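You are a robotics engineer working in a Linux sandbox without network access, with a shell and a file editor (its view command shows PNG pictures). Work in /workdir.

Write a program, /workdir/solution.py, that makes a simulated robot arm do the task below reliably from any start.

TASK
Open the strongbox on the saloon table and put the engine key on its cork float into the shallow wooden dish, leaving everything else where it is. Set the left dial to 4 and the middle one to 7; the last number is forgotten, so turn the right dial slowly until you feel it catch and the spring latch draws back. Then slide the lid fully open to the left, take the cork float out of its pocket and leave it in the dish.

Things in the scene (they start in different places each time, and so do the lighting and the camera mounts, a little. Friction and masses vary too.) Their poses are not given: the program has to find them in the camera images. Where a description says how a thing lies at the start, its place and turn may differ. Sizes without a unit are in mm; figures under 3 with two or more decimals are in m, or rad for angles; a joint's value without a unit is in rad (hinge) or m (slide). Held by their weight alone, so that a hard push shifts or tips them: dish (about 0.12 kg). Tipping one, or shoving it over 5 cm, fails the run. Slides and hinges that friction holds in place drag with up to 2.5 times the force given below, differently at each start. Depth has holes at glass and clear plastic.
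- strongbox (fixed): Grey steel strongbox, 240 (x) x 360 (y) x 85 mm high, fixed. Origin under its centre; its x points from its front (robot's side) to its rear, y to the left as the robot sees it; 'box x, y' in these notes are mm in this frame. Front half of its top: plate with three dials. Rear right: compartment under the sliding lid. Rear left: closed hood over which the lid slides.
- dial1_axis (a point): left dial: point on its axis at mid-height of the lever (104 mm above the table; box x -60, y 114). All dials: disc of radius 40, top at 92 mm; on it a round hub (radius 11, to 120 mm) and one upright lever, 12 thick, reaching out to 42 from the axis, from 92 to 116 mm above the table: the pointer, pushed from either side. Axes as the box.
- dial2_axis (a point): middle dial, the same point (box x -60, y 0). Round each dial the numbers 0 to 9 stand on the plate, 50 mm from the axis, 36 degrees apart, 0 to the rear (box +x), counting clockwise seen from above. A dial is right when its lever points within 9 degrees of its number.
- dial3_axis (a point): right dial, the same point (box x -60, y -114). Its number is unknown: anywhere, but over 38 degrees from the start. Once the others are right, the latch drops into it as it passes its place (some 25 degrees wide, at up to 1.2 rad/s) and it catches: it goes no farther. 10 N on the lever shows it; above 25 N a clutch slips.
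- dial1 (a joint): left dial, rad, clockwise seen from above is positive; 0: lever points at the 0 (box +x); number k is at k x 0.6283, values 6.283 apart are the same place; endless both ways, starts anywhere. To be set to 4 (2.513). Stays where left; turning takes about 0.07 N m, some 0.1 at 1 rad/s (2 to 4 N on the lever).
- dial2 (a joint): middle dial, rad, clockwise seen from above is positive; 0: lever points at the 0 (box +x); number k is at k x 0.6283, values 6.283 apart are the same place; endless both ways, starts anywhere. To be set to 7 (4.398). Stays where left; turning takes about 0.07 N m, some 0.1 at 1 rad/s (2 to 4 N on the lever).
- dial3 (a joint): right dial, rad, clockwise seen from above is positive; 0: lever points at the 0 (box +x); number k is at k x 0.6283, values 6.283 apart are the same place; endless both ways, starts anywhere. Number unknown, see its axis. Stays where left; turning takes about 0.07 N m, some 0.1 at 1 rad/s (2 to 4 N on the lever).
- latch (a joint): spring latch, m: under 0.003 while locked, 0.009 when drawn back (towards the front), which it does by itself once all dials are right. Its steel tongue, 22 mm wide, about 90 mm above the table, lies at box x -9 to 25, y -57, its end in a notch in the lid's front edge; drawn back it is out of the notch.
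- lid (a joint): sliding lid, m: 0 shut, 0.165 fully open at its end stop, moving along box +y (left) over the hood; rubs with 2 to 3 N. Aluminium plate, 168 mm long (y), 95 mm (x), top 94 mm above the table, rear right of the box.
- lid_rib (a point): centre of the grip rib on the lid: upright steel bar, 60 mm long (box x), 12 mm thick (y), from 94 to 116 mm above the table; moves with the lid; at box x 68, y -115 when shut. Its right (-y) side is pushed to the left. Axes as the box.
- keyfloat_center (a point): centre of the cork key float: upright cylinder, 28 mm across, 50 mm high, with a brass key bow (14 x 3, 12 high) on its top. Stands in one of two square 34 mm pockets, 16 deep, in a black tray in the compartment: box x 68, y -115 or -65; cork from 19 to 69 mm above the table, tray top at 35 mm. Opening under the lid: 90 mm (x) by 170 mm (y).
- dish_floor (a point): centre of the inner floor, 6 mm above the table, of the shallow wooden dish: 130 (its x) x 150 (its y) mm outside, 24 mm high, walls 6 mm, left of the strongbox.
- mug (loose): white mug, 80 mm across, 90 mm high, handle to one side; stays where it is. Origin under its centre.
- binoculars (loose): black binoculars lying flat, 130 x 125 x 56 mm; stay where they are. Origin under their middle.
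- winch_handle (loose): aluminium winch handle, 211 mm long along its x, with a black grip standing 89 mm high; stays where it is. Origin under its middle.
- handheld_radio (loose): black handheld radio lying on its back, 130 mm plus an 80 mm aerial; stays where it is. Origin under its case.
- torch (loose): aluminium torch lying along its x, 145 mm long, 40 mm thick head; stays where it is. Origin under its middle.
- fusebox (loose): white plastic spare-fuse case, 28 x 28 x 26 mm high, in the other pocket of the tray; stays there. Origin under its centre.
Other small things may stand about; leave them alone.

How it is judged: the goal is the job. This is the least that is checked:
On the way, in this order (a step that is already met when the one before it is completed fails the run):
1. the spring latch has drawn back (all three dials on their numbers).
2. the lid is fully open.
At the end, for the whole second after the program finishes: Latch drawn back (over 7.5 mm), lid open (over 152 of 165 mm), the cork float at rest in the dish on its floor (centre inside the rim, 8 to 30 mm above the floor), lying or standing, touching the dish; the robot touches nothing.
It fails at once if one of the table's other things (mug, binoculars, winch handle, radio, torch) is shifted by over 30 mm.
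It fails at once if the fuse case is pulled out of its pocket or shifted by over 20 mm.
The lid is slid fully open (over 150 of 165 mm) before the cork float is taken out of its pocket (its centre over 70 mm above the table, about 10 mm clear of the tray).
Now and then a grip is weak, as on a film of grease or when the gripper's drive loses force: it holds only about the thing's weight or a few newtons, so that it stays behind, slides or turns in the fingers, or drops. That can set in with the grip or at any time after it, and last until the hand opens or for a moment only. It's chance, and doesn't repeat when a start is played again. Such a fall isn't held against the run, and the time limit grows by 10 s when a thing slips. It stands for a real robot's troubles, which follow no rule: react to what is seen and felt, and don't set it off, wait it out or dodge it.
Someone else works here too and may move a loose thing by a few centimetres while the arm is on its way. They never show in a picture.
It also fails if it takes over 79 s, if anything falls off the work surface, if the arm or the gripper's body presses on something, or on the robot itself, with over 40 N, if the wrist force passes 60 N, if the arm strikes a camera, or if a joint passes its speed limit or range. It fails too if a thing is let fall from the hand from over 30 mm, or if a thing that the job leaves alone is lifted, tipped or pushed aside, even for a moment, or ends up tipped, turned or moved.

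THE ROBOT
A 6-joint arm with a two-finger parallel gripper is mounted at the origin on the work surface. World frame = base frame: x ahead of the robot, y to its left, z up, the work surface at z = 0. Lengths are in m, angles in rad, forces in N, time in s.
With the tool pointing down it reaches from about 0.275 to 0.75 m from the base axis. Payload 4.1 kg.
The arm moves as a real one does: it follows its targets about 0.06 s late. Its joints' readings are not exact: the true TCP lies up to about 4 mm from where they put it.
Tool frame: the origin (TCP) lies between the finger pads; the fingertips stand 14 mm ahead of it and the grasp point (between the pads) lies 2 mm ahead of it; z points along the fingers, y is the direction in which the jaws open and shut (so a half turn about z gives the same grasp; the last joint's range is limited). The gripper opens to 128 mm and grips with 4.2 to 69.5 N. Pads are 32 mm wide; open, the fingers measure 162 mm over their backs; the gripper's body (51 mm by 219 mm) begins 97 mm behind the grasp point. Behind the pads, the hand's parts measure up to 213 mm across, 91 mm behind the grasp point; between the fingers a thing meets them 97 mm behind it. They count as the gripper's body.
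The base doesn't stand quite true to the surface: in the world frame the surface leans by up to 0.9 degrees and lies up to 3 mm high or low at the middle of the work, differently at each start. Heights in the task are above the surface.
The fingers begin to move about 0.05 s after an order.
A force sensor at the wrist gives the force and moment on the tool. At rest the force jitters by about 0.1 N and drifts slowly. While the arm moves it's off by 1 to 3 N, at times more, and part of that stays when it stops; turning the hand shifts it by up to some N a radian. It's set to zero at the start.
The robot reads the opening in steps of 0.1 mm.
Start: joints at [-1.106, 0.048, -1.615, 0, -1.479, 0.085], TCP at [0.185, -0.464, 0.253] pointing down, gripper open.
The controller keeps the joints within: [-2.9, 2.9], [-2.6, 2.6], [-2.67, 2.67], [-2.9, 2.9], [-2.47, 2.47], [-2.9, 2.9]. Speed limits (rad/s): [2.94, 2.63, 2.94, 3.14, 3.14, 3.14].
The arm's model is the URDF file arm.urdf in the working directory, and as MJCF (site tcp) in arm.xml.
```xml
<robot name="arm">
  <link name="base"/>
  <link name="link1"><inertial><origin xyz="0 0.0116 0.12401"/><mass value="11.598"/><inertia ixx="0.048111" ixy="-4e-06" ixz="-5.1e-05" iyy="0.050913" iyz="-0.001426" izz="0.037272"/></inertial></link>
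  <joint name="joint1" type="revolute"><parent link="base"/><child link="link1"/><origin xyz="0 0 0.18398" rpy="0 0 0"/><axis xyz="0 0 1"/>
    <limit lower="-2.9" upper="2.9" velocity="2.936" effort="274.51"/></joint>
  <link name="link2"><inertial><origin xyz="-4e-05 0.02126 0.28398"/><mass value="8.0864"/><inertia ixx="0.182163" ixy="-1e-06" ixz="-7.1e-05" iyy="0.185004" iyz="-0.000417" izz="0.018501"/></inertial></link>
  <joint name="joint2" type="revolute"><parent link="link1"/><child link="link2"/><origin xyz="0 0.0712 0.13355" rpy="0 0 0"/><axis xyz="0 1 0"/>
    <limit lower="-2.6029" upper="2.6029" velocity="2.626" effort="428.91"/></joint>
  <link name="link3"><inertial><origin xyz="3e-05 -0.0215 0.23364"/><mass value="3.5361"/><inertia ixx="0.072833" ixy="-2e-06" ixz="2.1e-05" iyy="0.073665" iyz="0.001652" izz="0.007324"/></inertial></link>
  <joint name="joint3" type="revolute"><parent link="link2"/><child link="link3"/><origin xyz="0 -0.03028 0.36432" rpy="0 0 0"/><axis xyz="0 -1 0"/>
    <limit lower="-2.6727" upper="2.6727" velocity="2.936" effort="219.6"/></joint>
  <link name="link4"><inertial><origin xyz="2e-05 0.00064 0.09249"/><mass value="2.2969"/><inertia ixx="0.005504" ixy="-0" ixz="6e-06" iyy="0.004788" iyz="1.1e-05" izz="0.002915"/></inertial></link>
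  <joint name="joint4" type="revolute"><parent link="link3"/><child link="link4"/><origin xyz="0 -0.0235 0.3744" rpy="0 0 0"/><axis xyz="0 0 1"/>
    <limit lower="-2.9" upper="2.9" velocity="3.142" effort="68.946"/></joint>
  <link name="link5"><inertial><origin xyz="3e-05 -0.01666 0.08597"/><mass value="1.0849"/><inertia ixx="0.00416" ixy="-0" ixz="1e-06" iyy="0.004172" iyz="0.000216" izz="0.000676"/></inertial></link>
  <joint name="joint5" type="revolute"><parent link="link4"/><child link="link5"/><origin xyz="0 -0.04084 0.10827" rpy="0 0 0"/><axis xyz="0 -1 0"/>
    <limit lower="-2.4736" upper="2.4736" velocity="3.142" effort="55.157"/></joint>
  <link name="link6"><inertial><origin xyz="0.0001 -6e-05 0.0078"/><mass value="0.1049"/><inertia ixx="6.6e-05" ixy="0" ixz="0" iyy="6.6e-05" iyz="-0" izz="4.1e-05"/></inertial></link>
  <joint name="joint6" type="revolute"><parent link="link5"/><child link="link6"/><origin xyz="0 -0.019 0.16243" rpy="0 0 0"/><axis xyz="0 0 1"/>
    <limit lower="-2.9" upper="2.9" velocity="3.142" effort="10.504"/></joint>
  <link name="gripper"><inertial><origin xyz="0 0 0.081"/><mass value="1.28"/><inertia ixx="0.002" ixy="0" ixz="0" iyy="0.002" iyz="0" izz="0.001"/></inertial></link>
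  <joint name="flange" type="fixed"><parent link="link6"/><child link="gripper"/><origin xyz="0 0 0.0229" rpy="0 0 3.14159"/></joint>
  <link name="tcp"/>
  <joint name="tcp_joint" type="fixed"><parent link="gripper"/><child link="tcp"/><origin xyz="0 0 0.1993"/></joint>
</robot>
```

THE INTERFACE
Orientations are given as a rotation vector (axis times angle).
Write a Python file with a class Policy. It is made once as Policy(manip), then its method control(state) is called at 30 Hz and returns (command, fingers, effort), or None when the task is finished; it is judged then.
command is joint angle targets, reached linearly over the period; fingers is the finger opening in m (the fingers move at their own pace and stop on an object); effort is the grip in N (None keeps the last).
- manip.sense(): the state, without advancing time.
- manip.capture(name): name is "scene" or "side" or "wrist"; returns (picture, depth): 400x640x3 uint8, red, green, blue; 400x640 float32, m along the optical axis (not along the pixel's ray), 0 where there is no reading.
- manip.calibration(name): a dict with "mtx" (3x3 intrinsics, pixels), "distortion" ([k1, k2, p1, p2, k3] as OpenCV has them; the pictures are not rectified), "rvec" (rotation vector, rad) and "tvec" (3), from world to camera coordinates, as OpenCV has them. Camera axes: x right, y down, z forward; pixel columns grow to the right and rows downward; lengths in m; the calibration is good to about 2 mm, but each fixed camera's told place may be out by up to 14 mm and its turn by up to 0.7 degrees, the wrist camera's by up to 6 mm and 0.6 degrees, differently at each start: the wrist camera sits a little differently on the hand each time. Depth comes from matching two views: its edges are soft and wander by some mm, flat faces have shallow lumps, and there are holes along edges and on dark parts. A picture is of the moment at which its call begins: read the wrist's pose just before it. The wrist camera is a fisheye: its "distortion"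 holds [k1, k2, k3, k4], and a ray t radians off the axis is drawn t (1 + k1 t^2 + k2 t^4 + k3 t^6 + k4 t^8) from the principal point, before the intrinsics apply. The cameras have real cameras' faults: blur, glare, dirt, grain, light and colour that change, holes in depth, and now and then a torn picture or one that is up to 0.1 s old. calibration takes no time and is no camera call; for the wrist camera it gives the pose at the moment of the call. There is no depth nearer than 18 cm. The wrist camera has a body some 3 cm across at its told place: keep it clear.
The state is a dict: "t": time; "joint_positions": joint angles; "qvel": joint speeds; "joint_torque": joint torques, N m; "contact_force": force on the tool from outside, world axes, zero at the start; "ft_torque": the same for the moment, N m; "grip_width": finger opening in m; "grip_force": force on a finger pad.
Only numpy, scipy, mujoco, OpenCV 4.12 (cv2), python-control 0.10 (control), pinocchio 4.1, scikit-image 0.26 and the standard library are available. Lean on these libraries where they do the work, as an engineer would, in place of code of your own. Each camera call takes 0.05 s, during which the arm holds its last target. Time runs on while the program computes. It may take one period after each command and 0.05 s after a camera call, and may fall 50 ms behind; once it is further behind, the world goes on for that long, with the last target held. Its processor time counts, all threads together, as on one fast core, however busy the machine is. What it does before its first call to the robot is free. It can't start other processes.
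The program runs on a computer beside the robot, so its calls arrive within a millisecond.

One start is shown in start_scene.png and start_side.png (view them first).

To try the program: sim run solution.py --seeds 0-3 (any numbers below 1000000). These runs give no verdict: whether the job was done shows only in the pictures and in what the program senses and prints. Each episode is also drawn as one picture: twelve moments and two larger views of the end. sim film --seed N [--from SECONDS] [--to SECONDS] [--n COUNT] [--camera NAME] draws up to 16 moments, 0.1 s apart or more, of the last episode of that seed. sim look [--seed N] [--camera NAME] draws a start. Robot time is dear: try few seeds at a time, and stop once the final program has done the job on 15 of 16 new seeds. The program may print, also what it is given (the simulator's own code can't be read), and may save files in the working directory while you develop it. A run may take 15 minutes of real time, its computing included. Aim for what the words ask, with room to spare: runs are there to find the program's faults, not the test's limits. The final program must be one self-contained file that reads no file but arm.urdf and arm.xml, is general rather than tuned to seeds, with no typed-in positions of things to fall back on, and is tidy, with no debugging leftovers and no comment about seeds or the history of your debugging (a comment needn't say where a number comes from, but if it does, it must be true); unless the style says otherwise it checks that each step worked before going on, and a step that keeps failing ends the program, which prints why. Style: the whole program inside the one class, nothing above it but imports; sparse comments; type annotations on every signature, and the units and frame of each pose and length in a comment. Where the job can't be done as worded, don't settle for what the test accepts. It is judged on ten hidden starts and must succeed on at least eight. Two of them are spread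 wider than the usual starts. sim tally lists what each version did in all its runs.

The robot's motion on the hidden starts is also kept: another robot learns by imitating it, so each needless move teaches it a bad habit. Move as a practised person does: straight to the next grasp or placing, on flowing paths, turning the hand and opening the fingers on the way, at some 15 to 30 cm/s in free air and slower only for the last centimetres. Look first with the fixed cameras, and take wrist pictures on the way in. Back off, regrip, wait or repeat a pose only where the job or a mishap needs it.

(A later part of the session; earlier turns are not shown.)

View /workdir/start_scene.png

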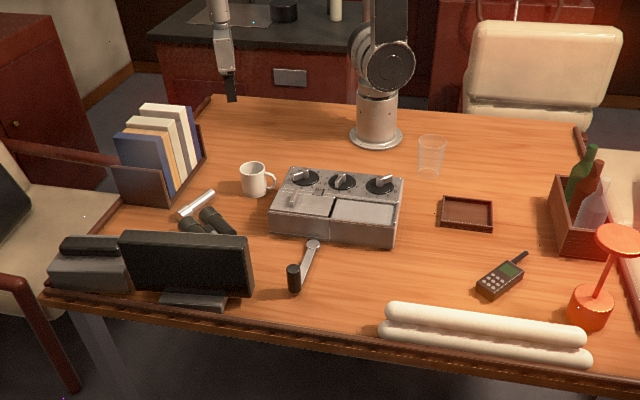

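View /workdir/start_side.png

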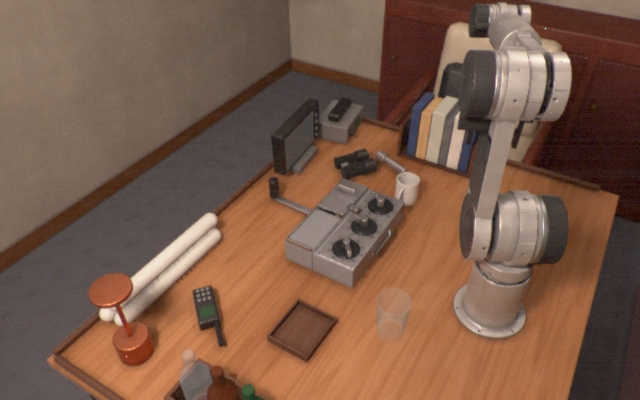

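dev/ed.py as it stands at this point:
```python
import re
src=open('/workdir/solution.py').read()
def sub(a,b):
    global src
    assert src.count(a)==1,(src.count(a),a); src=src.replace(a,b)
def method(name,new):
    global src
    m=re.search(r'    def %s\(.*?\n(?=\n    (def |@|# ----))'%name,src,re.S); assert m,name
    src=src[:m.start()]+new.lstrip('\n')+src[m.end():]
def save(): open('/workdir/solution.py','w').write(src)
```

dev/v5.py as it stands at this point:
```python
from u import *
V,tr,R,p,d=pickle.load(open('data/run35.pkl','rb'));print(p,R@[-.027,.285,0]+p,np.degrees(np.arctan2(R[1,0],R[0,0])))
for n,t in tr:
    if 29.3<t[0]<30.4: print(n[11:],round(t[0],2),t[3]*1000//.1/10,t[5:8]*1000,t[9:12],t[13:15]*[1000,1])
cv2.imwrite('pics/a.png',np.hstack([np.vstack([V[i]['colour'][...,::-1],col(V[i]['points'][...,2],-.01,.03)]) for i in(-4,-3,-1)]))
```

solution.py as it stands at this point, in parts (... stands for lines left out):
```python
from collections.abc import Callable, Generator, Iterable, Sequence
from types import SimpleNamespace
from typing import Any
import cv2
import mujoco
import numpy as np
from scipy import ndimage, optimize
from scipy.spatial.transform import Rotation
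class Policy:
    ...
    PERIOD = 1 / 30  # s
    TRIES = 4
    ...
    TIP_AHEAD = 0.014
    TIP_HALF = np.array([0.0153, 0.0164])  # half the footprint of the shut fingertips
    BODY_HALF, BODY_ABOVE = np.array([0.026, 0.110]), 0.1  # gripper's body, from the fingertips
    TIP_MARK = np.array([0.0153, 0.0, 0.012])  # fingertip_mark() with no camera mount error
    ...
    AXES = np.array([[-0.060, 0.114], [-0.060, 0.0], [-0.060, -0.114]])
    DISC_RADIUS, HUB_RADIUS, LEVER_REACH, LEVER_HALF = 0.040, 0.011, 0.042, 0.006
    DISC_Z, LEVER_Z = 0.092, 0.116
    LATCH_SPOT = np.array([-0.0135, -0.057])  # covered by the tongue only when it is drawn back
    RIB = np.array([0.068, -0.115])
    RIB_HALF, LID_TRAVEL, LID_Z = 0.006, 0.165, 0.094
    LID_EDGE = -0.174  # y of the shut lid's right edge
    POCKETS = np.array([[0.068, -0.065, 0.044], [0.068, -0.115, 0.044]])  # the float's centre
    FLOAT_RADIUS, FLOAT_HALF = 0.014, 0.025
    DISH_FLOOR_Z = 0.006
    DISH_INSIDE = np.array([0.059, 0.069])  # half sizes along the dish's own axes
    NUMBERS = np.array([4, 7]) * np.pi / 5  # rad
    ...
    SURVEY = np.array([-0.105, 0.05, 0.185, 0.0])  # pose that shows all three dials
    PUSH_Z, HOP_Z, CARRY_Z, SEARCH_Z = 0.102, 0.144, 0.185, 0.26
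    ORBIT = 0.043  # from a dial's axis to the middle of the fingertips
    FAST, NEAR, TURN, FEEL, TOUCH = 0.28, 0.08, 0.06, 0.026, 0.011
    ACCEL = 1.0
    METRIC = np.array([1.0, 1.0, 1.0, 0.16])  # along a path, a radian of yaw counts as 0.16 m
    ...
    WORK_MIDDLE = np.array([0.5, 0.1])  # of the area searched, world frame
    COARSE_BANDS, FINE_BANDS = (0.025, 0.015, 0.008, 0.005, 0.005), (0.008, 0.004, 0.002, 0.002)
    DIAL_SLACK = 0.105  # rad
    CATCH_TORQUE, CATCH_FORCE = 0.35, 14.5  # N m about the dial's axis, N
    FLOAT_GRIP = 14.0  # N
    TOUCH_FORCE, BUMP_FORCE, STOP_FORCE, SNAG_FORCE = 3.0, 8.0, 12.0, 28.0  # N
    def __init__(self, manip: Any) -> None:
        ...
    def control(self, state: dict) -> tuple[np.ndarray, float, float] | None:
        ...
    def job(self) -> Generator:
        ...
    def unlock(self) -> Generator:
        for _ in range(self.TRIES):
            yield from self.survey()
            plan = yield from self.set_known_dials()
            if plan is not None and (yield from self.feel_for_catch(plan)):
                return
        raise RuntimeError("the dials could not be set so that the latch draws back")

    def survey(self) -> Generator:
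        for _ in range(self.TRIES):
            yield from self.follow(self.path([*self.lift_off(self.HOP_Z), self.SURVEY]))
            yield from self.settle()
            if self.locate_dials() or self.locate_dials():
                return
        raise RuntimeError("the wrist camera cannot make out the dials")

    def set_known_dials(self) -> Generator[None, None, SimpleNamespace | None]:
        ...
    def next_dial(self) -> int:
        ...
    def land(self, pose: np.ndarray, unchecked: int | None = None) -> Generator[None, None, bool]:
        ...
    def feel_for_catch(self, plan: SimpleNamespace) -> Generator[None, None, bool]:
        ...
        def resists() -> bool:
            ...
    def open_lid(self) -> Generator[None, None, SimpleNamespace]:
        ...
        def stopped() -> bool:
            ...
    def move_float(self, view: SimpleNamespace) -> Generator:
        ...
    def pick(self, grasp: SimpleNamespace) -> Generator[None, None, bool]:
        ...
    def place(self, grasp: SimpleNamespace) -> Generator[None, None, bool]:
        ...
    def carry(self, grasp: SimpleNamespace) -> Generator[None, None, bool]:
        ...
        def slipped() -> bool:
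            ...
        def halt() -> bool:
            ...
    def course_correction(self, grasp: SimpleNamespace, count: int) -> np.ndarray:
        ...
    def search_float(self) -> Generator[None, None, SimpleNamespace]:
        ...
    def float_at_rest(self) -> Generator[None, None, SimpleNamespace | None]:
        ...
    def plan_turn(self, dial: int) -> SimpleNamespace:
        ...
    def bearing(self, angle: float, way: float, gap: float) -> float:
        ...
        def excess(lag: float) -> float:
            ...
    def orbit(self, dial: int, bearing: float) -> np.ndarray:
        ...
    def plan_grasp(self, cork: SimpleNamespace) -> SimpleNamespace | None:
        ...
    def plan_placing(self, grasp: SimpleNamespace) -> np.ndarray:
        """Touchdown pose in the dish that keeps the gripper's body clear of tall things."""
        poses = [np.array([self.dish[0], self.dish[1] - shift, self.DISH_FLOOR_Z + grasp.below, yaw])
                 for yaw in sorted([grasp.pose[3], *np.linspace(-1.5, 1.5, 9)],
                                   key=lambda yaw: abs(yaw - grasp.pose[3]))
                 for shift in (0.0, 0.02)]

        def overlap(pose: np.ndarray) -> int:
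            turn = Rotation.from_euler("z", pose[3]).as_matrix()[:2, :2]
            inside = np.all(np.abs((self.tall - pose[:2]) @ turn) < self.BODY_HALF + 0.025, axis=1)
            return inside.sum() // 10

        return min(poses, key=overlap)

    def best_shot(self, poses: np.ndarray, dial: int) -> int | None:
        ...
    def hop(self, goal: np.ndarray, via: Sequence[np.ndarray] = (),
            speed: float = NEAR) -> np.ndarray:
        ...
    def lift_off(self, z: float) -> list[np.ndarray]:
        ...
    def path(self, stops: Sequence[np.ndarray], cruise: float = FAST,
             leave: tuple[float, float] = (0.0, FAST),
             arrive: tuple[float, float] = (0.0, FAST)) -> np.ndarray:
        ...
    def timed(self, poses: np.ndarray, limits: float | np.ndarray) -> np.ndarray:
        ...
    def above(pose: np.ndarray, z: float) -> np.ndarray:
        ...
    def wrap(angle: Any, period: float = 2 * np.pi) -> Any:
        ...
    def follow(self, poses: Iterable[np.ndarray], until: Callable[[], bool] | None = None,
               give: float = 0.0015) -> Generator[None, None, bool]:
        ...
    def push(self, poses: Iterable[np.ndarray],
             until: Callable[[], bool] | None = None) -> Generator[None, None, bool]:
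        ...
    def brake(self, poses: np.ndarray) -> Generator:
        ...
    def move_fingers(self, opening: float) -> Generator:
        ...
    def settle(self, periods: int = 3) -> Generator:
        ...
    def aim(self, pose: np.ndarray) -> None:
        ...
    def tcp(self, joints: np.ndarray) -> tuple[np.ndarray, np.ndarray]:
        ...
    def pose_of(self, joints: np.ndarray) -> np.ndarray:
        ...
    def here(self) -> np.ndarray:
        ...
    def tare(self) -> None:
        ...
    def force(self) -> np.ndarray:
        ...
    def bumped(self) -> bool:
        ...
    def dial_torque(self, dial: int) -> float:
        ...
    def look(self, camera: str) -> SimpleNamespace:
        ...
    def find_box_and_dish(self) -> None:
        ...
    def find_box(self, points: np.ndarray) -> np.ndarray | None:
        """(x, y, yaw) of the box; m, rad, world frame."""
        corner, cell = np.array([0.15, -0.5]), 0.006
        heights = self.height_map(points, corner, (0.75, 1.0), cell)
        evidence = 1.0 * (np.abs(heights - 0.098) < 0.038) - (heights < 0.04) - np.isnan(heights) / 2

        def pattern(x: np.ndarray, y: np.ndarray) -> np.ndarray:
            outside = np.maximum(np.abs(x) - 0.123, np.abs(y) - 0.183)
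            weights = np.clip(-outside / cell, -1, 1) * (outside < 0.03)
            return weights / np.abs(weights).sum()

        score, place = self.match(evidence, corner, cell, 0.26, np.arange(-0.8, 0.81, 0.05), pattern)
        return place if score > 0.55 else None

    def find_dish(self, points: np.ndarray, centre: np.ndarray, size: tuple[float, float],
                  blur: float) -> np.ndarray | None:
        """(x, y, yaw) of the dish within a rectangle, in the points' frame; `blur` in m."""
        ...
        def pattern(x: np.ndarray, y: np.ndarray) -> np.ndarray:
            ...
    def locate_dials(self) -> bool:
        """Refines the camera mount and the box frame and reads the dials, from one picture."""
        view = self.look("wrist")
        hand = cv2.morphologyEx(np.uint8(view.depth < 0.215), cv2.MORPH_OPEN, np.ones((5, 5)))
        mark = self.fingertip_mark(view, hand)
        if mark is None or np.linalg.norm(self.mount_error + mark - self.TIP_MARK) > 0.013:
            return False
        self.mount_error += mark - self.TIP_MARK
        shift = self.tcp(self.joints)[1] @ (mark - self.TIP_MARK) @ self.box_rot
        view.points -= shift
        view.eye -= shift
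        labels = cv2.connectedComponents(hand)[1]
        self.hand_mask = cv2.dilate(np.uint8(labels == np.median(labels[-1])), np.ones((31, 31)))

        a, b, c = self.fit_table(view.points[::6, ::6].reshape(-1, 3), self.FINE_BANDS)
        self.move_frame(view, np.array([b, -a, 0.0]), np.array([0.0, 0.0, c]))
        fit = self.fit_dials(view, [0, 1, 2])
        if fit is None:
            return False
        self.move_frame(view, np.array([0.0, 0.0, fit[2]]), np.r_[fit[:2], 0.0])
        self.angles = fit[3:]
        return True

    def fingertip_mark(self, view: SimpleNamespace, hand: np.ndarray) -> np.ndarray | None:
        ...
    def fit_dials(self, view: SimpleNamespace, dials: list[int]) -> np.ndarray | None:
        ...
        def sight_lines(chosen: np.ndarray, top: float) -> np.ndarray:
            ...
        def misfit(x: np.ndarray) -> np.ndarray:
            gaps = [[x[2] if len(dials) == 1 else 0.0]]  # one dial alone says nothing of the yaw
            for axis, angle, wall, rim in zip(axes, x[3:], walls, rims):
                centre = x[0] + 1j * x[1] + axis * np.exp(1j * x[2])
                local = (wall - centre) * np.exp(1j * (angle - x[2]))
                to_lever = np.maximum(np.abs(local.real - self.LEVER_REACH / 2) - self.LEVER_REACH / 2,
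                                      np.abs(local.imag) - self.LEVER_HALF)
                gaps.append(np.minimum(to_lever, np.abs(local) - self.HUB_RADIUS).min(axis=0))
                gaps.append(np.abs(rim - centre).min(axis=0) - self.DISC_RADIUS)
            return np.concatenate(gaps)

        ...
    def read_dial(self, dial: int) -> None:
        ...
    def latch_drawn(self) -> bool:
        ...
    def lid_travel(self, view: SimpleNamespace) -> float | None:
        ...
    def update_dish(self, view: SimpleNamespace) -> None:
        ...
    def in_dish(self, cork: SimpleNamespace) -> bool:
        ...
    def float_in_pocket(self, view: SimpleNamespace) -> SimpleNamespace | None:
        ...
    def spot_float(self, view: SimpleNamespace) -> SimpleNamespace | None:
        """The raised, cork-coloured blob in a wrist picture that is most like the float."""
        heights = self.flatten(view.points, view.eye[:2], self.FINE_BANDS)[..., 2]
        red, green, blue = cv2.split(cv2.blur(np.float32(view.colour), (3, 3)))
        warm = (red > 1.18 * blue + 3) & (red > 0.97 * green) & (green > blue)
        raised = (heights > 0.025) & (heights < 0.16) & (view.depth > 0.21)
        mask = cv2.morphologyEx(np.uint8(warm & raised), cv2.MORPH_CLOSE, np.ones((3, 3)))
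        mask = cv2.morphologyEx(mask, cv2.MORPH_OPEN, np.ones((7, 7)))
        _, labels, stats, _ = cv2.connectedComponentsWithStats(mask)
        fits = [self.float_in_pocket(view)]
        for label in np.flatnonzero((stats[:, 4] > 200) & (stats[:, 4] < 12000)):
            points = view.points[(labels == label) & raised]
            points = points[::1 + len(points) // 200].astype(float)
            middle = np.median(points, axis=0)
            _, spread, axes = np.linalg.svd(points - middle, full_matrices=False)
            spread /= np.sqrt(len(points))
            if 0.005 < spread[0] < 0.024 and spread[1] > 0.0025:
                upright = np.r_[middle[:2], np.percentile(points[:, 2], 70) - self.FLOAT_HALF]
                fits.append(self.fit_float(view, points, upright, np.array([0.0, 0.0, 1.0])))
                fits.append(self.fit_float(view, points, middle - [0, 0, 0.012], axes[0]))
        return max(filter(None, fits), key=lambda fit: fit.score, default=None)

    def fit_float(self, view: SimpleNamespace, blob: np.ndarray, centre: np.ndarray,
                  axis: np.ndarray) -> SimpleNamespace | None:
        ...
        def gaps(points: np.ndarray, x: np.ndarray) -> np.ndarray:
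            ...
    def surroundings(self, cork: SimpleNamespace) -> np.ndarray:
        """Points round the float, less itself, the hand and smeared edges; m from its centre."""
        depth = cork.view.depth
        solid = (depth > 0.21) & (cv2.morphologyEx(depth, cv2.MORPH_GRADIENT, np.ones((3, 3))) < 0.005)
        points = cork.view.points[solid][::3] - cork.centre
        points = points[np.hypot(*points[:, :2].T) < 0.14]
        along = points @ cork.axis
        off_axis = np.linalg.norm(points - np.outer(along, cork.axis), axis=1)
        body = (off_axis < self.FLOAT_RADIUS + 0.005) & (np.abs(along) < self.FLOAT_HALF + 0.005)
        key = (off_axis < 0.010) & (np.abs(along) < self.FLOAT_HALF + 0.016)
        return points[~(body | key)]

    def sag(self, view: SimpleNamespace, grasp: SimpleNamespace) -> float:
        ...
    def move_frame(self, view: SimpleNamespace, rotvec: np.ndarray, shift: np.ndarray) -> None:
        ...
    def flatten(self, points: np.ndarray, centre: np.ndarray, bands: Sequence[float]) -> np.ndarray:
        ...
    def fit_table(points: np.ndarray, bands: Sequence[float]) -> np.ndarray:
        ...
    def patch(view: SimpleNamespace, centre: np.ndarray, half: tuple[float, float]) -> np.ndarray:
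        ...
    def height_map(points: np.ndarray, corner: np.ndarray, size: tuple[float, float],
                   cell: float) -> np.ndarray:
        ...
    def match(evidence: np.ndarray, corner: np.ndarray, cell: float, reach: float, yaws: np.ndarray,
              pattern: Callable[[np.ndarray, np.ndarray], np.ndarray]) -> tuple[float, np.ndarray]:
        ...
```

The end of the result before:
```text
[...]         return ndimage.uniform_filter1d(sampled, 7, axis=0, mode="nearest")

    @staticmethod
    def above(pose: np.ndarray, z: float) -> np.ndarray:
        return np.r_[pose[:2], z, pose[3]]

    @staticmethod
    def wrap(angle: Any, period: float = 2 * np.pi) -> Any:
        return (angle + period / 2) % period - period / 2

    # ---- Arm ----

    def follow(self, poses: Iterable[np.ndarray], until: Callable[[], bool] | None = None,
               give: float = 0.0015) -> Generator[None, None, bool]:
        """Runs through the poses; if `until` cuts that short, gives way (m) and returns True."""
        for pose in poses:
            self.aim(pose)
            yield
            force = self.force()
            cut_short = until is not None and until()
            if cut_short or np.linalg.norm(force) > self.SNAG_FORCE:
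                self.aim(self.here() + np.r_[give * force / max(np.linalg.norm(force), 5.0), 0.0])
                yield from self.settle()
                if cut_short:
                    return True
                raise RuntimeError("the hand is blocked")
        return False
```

```bash
cd /workdir; cat > dev/e7.py <<'E'
from ed import *
sub('''        for _ in range(self.TRIES):
            yield from self.follow(self.path([*self.lift_off(self.HOP_Z), self.SURVEY]))
''','''        for attempt in range(self.TRIES):
            pose = self.SURVEY + attempt * np.array([-0.008, 0.0, 0.012, 0.0])  # a wider view; m
            yield from self.follow(self.path([*self.lift_off(self.HOP_Z), pose]))
''')
sub('''        poses = [np.array([self.dish[0], self.dish[1] - shift, self.DISH_FLOOR_Z + grasp.below, yaw])
''','''        poses = [np.r_[self.dish[:2] - [0.0, shift], self.DISH_FLOOR_Z + grasp.below, yaw]
''')
sub('''        evidence = 1.0 * (np.abs(heights - 0.098) < 0.038) - (heights < 0.04) - np.isnan(heights) / 2
''','''        box_high = np.abs(heights - 0.098) < 0.038
        evidence = 1.0 * box_high - (heights < 0.04) - 0.5 * np.isnan(heights)
''')
sub("np.arange(-0.8, 0.81, 0.05)","np.arange(-16, 17) / 20")
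sub('''                to_lever = np.maximum(np.abs(local.real - self.LEVER_REACH / 2) - self.LEVER_REACH / 2,
                                      np.abs(local.imag) - self.LEVER_HALF)
''','''                to_lever = np.max([-local.real, local.real - self.LEVER_REACH,
                                   np.abs(local.imag) - self.LEVER_HALF], axis=0)
''')
sub('''        solid = (depth > 0.21) & (cv2.morphologyEx(depth, cv2.MORPH_GRADIENT, np.ones((3, 3))) < 0.005)
''','''        jump = cv2.morphologyEx(depth, cv2.MORPH_GRADIENT, np.ones((3, 3)))
        solid = (depth > self.HAND_DEPTH) & (jump < 0.005)
''')
sub("(view.depth > 0.21)","(view.depth > self.HAND_DEPTH)")
sub('''        hand = cv2.morphologyEx(np.uint8(view.depth < 0.215), cv2.MORPH_OPEN, np.ones((5, 5)))
''','''        hand = np.uint8(view.depth < self.HAND_DEPTH)
        hand = cv2.morphologyEx(hand, cv2.MORPH_OPEN, np.ones((5, 5)))
''')
sub("\n    # Scene;","    HAND_DEPTH = 0.215  # along the wrist camera's axis; anything nearer is the hand\n\n    # Scene;")
save()
E
grep -q HAND_DEPTH solution.py || python3 dev/e7.py; awk 'length>100{print FNR}' solution.py
python3 - <<'E'
import pickle,glob,cv2,numpy as np
o=[]
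for f in glob.glob('data/run*.pkl'):
    try: V=pickle.load(open(f,'rb'))[0]
    except Exception: continue
    for v in V:
        if v['cam']=='wrist' and v['t']<4:
            h=cv2.morphologyEx(np.uint8(v['depth']<.215),cv2.MORPH_OPEN,np.ones((5,5)));o.append(int((cv2.erode(h,np.ones((11,11)))*(v['depth']>0)).sum()))
print(sorted(o))
E
sim run solution.py --seeds 1000-1015 | sed 's/peaks.*limit)//'
```

```text
[222, 242, 274, 285, 324, 339, 361, 370, 372, 403, 412, 436, 436, 474, 483, 516, 543, 545, 551, 552, 553, 614, 707, 714]
seed 1000: ran (29.27 s, 0.27 s of it while the program computed)
  : {'wrist_N': 14.11, 'joint_speed': 0.29}; upsets: ['dish was moved 30 mm at 3.4 s']
  printed:
    Done at 27.9 s: the float is in the dish.
seed 1001: ran (31.47 s, 0.21 s of it while the program computed)
  : {'wrist_N': 13.43, 'joint_speed': 0.31}; upsets: ['dish was moved 31 mm at 27.3 s']
  printed:
    Done at 30.1 s: the float is in the dish.
seed 1002: ran (30.04 s, 0.21 s of it while the program computed)
  : {'wrist_N': 13.75, 'joint_speed': 0.3}
  printed:
    Done at 28.7 s: the float is in the dish.
seed 1003: ran (32.81 s, 0.21 s of it while the program computed)
  : {'wrist_N': 17.33, 'joint_speed': 0.3}; upsets: ['dish was moved 34 mm at 3.8 s']
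  printed:
    Done at 31.5 s: the float is in the dish.
seed 1004: ran (33.97 s, 0.2 s of it while the program computed)
  : {'wrist_N': 16.46, 'joint_speed': 0.31}; upsets: ['dish was moved 32 mm at 28.9 s']
  printed:
    Done at 32.6 s: the float is in the dish.
seed 1005: ran (28.57 s, 0.2 s of it while the program computed)
  : {'wrist_N': 16.66, 'joint_speed': 0.31}
  printed:
    Done at 27.2 s: the float is in the dish.
seed 1006: ran (30.87 s, 0.28 s of it while the program computed)
  : {'wrist_N': 12.97, 'joint_speed': 0.32}; upsets: ['dish was moved 27 mm at 26.4 s']
  printed:
    Done at 29.5 s: the float is in the dish.
seed 1007: ran (29.77 s, 0.28 s of it while the program computed)
  : {'wrist_N': 14.92, 'joint_speed': 0.31}; upsets: ['dish was moved 19 mm at 3.8 s']
  printed:
    Done at 28.4 s: the float is in the dish.
seed 1008: ran (30.43 s, 0.27 s of it while the program computed)
  : {'wrist_N': 12.16, 'joint_speed': 0.3}; upsets: ['dish was moved 19 mm at 25.5 s']
  printed:
    Done at 29.0 s: the float is in the dish.
seed 1009: ran (28.51 s, 0.24 s of it while the program computed)
  : {'wrist_N': 12.35, 'joint_speed': 0.26}; upsets: ['dish was moved 32 mm at 23.9 s']
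  printed:
    Done at 27.1 s: the float is in the dish.
seed 1010: ran (29.27 s, 0.18 s of it while the program computed)
  : {'wrist_N': 12.69, 'joint_speed': 0.32}
  printed:
    Done at 27.9 s: the float is in the dish.
seed 1011: ran (29.03 s, 0.27 s of it while the program computed)
  : {'wrist_N': 13.28, 'joint_speed': 0.31}; upsets: ['dish was moved 32 mm at 24.0 s']
  printed:
    Done at 27.6 s: the float is in the dish.
seed 1012: ran (30.43 s, 0.27 s of it while the program computed)
  : {'wrist_N': 14.57, 'joint_speed': 0.31}
  printed:
    Done at 29.0 s: the float is in the dish.
seed 1013: ran (28.35 s, 0.25 s of it while the program computed)
  : {'wrist_N': 12.04, 'joint_speed': 0.31}; upsets: ['dish was moved 30 mm at 24.0 s']
  printed:
    Done at 26.9 s: the float is in the dish.
seed 1014: ran (33.07 s, 0.21 s of it while the program computed)
  : {'wrist_N': 12.78, 'joint_speed': 0.31}
  printed:
    Done at 31.7 s: the float is in the dish.
seed 1015: ran (30.87 s, 0.33 s of it while the program computed)
  : {'wrist_N': 14.85, 'joint_speed': 0.3}; upsets: ['dish was moved 29 mm at 3.6 s']
  printed:
    Done at 29.4 s: the float is in the dish.
seed 1000 drawn, picture: /workdir/pics/film_62_1000.png
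seed 1001 drawn, picture: /workdir/pics/film_62_1001.png
seed 1002 drawn, picture: /workdir/pics/film_62_1002.png
seed 1003 drawn, picture: /workdir/pics/film_62_1003.png
seed 1004 drawn, picture: /workdir/pics/film_62_1004.png
seed 1005 drawn, picture: /workdir/pics/film_62_1005.png
seed 1006 drawn, picture: /workdir/pics/film_62_1006.png
seed 1007 drawn, picture: /workdir/pics/film_62_1007.png
seed 1008 drawn, picture: /workdir/pics/film_62_1008.png
seed 1009 drawn, picture: /workdir/pics/film_62_1009.png
seed 1010 drawn, picture: /workdir/pics/film_62_1010.png
seed 1011 drawn, picture: /workdir/pics/film_62_1011.png
seed 1012 drawn, picture: /workdir/pics/film_62_1012.png
seed 1013 drawn, picture: /workdir/pics/film_62_1013.png
seed 1014 drawn, picture: /workdir/pics/film_62_1014.png
seed 1015 drawn, picture: /workdir/pics/film_62_1015.png
16 run
```

```bash
cd /workdir; python3 - <<'E'
import cv2,numpy as np
T=[cv2.imread(f'pics/film_62_{s}.png')[-330:-20,700:1120] for s in range(1000,1016)]
cv2.imwrite('pics/a.png',np.vstack([np.hstack(T[i:i+4]) for i in range(0,16,4)]))
E
sim tally | tail -20; python3 - <<'E'
import ast
t=ast.parse(open('/workdir/solution.py').read())
print([type(n).__name__ for n in t.body],[n.name for n in ast.walk(t) if isinstance(n,ast.FunctionDef) and (n.returns is None or any(a.annotation is None and a.arg!='self' for a in n.args.args))])
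E
```

View /workdir/pics/a.png

View /workdir/pics/film_62_1001.png

```text
version 1, dev/cap.py: 8 runs, on seeds 0-7; peak wrist force 0 N, highest fall 0 mm, largest shift of a thing to be left alone 0 mm
version 2, dev/look.py: 3 runs, on seeds 0-2; peak wrist force 1 N, highest fall 0 mm, largest shift of a thing to be left alone 0 mm
version 3, dev/touch.py: 3 runs, on seeds 2-4; peak wrist force 13 N, highest fall 0 mm, largest shift of a thing to be left alone 0 mm
version 4, dev/dbg.py: 3 runs, on seeds 0-2; peak wrist force 44 N, highest fall 0 mm, largest shift of a thing to be left alone 0 mm
version 5, dev/dbg.py: 4 runs, on seeds 3-6; peak wrist force 45 N, highest fall 0 mm, largest shift of a thing to be left alone 0 mm
version 6, dev/dbg.py: 6 runs, on seeds 10-15; peak wrist force 24 N, highest fall 111 mm, largest shift of a thing to be left alone 0 mm
version 7, dev/dbg.py: 8 runs, on seeds 20-27; peak wrist force 18 N, highest fall 0 mm, largest shift of a thing to be left alone 0 mm
version 8, dev/dbg.py: 8 runs, on seeds 30-37; peak wrist force 64 N, highest fall 128 mm, largest shift of a thing to be left alone 4 mm
version 9, dev/dbg.py: 3 runs, on seeds 33,35-36; peak wrist force 14 N, highest fall 115 mm, largest shift of a thing to be left alone 4 mm
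version 10, solution.py as it stands: 16 runs, on seeds 1000-1015; peak wrist force 17 N, highest fall 0 mm, largest shift of a thing to be left alone 0 mm
['ImportFrom', 'ImportFrom', 'ImportFrom', 'Import', 'Import', 'Import', 'ImportFrom', 'ImportFrom', 'ClassDef'] []
```

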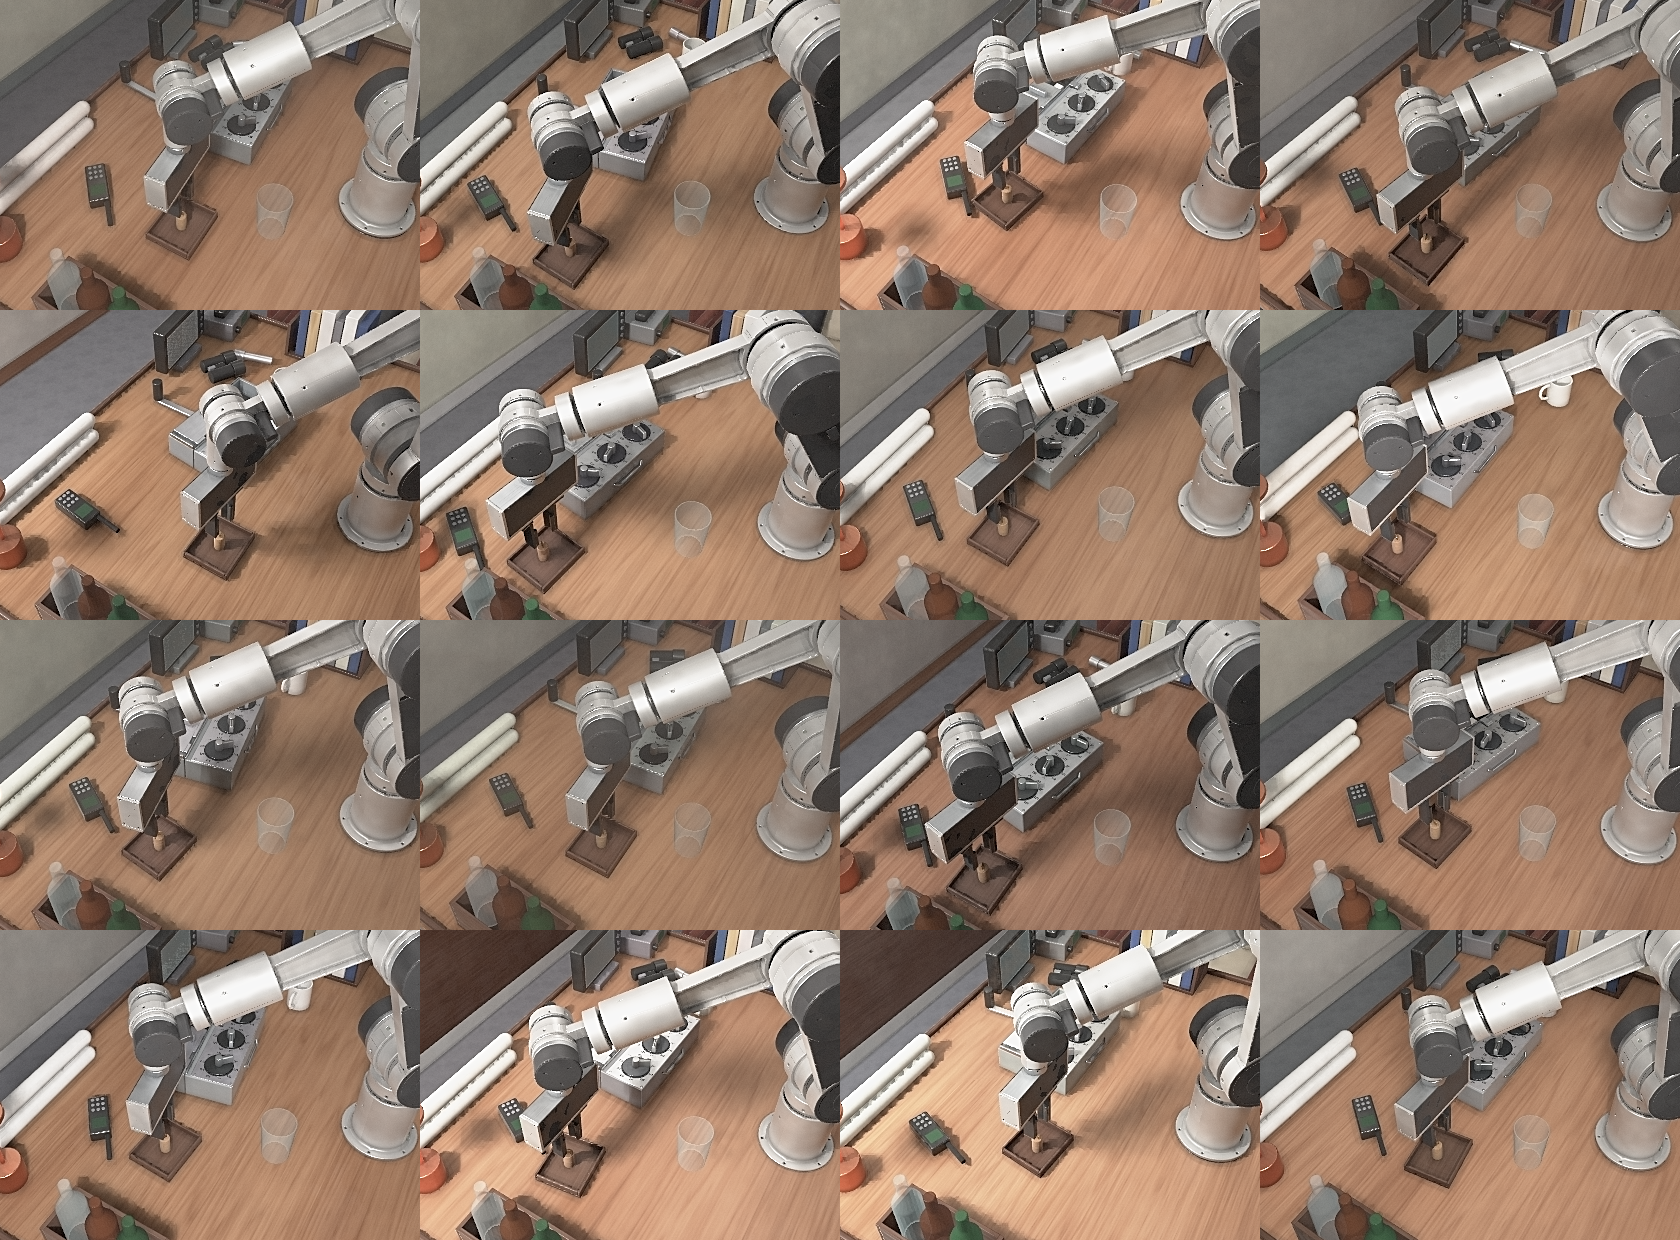

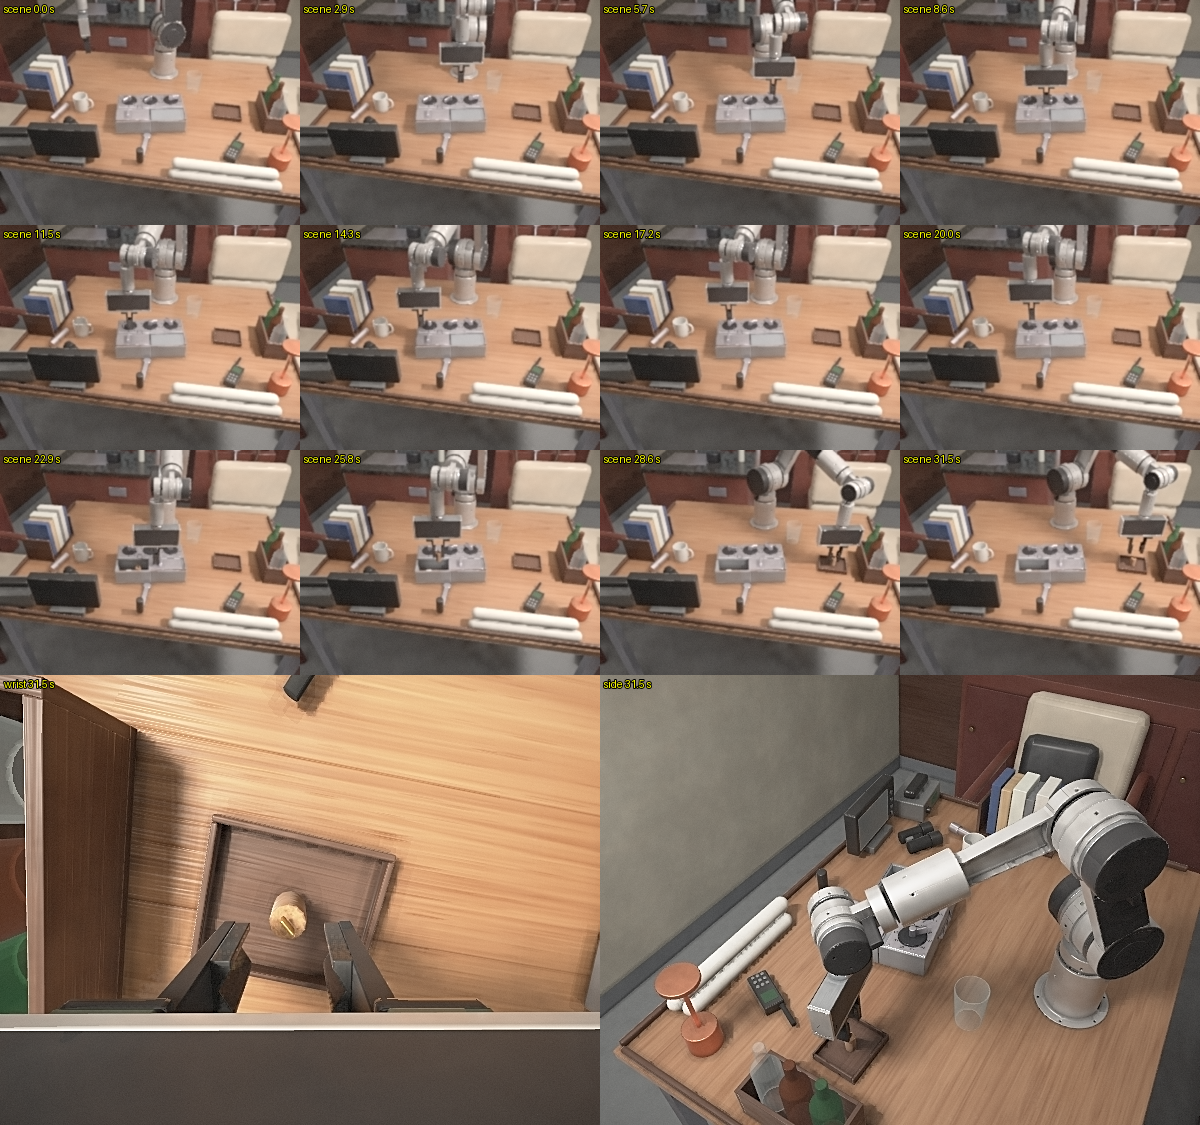

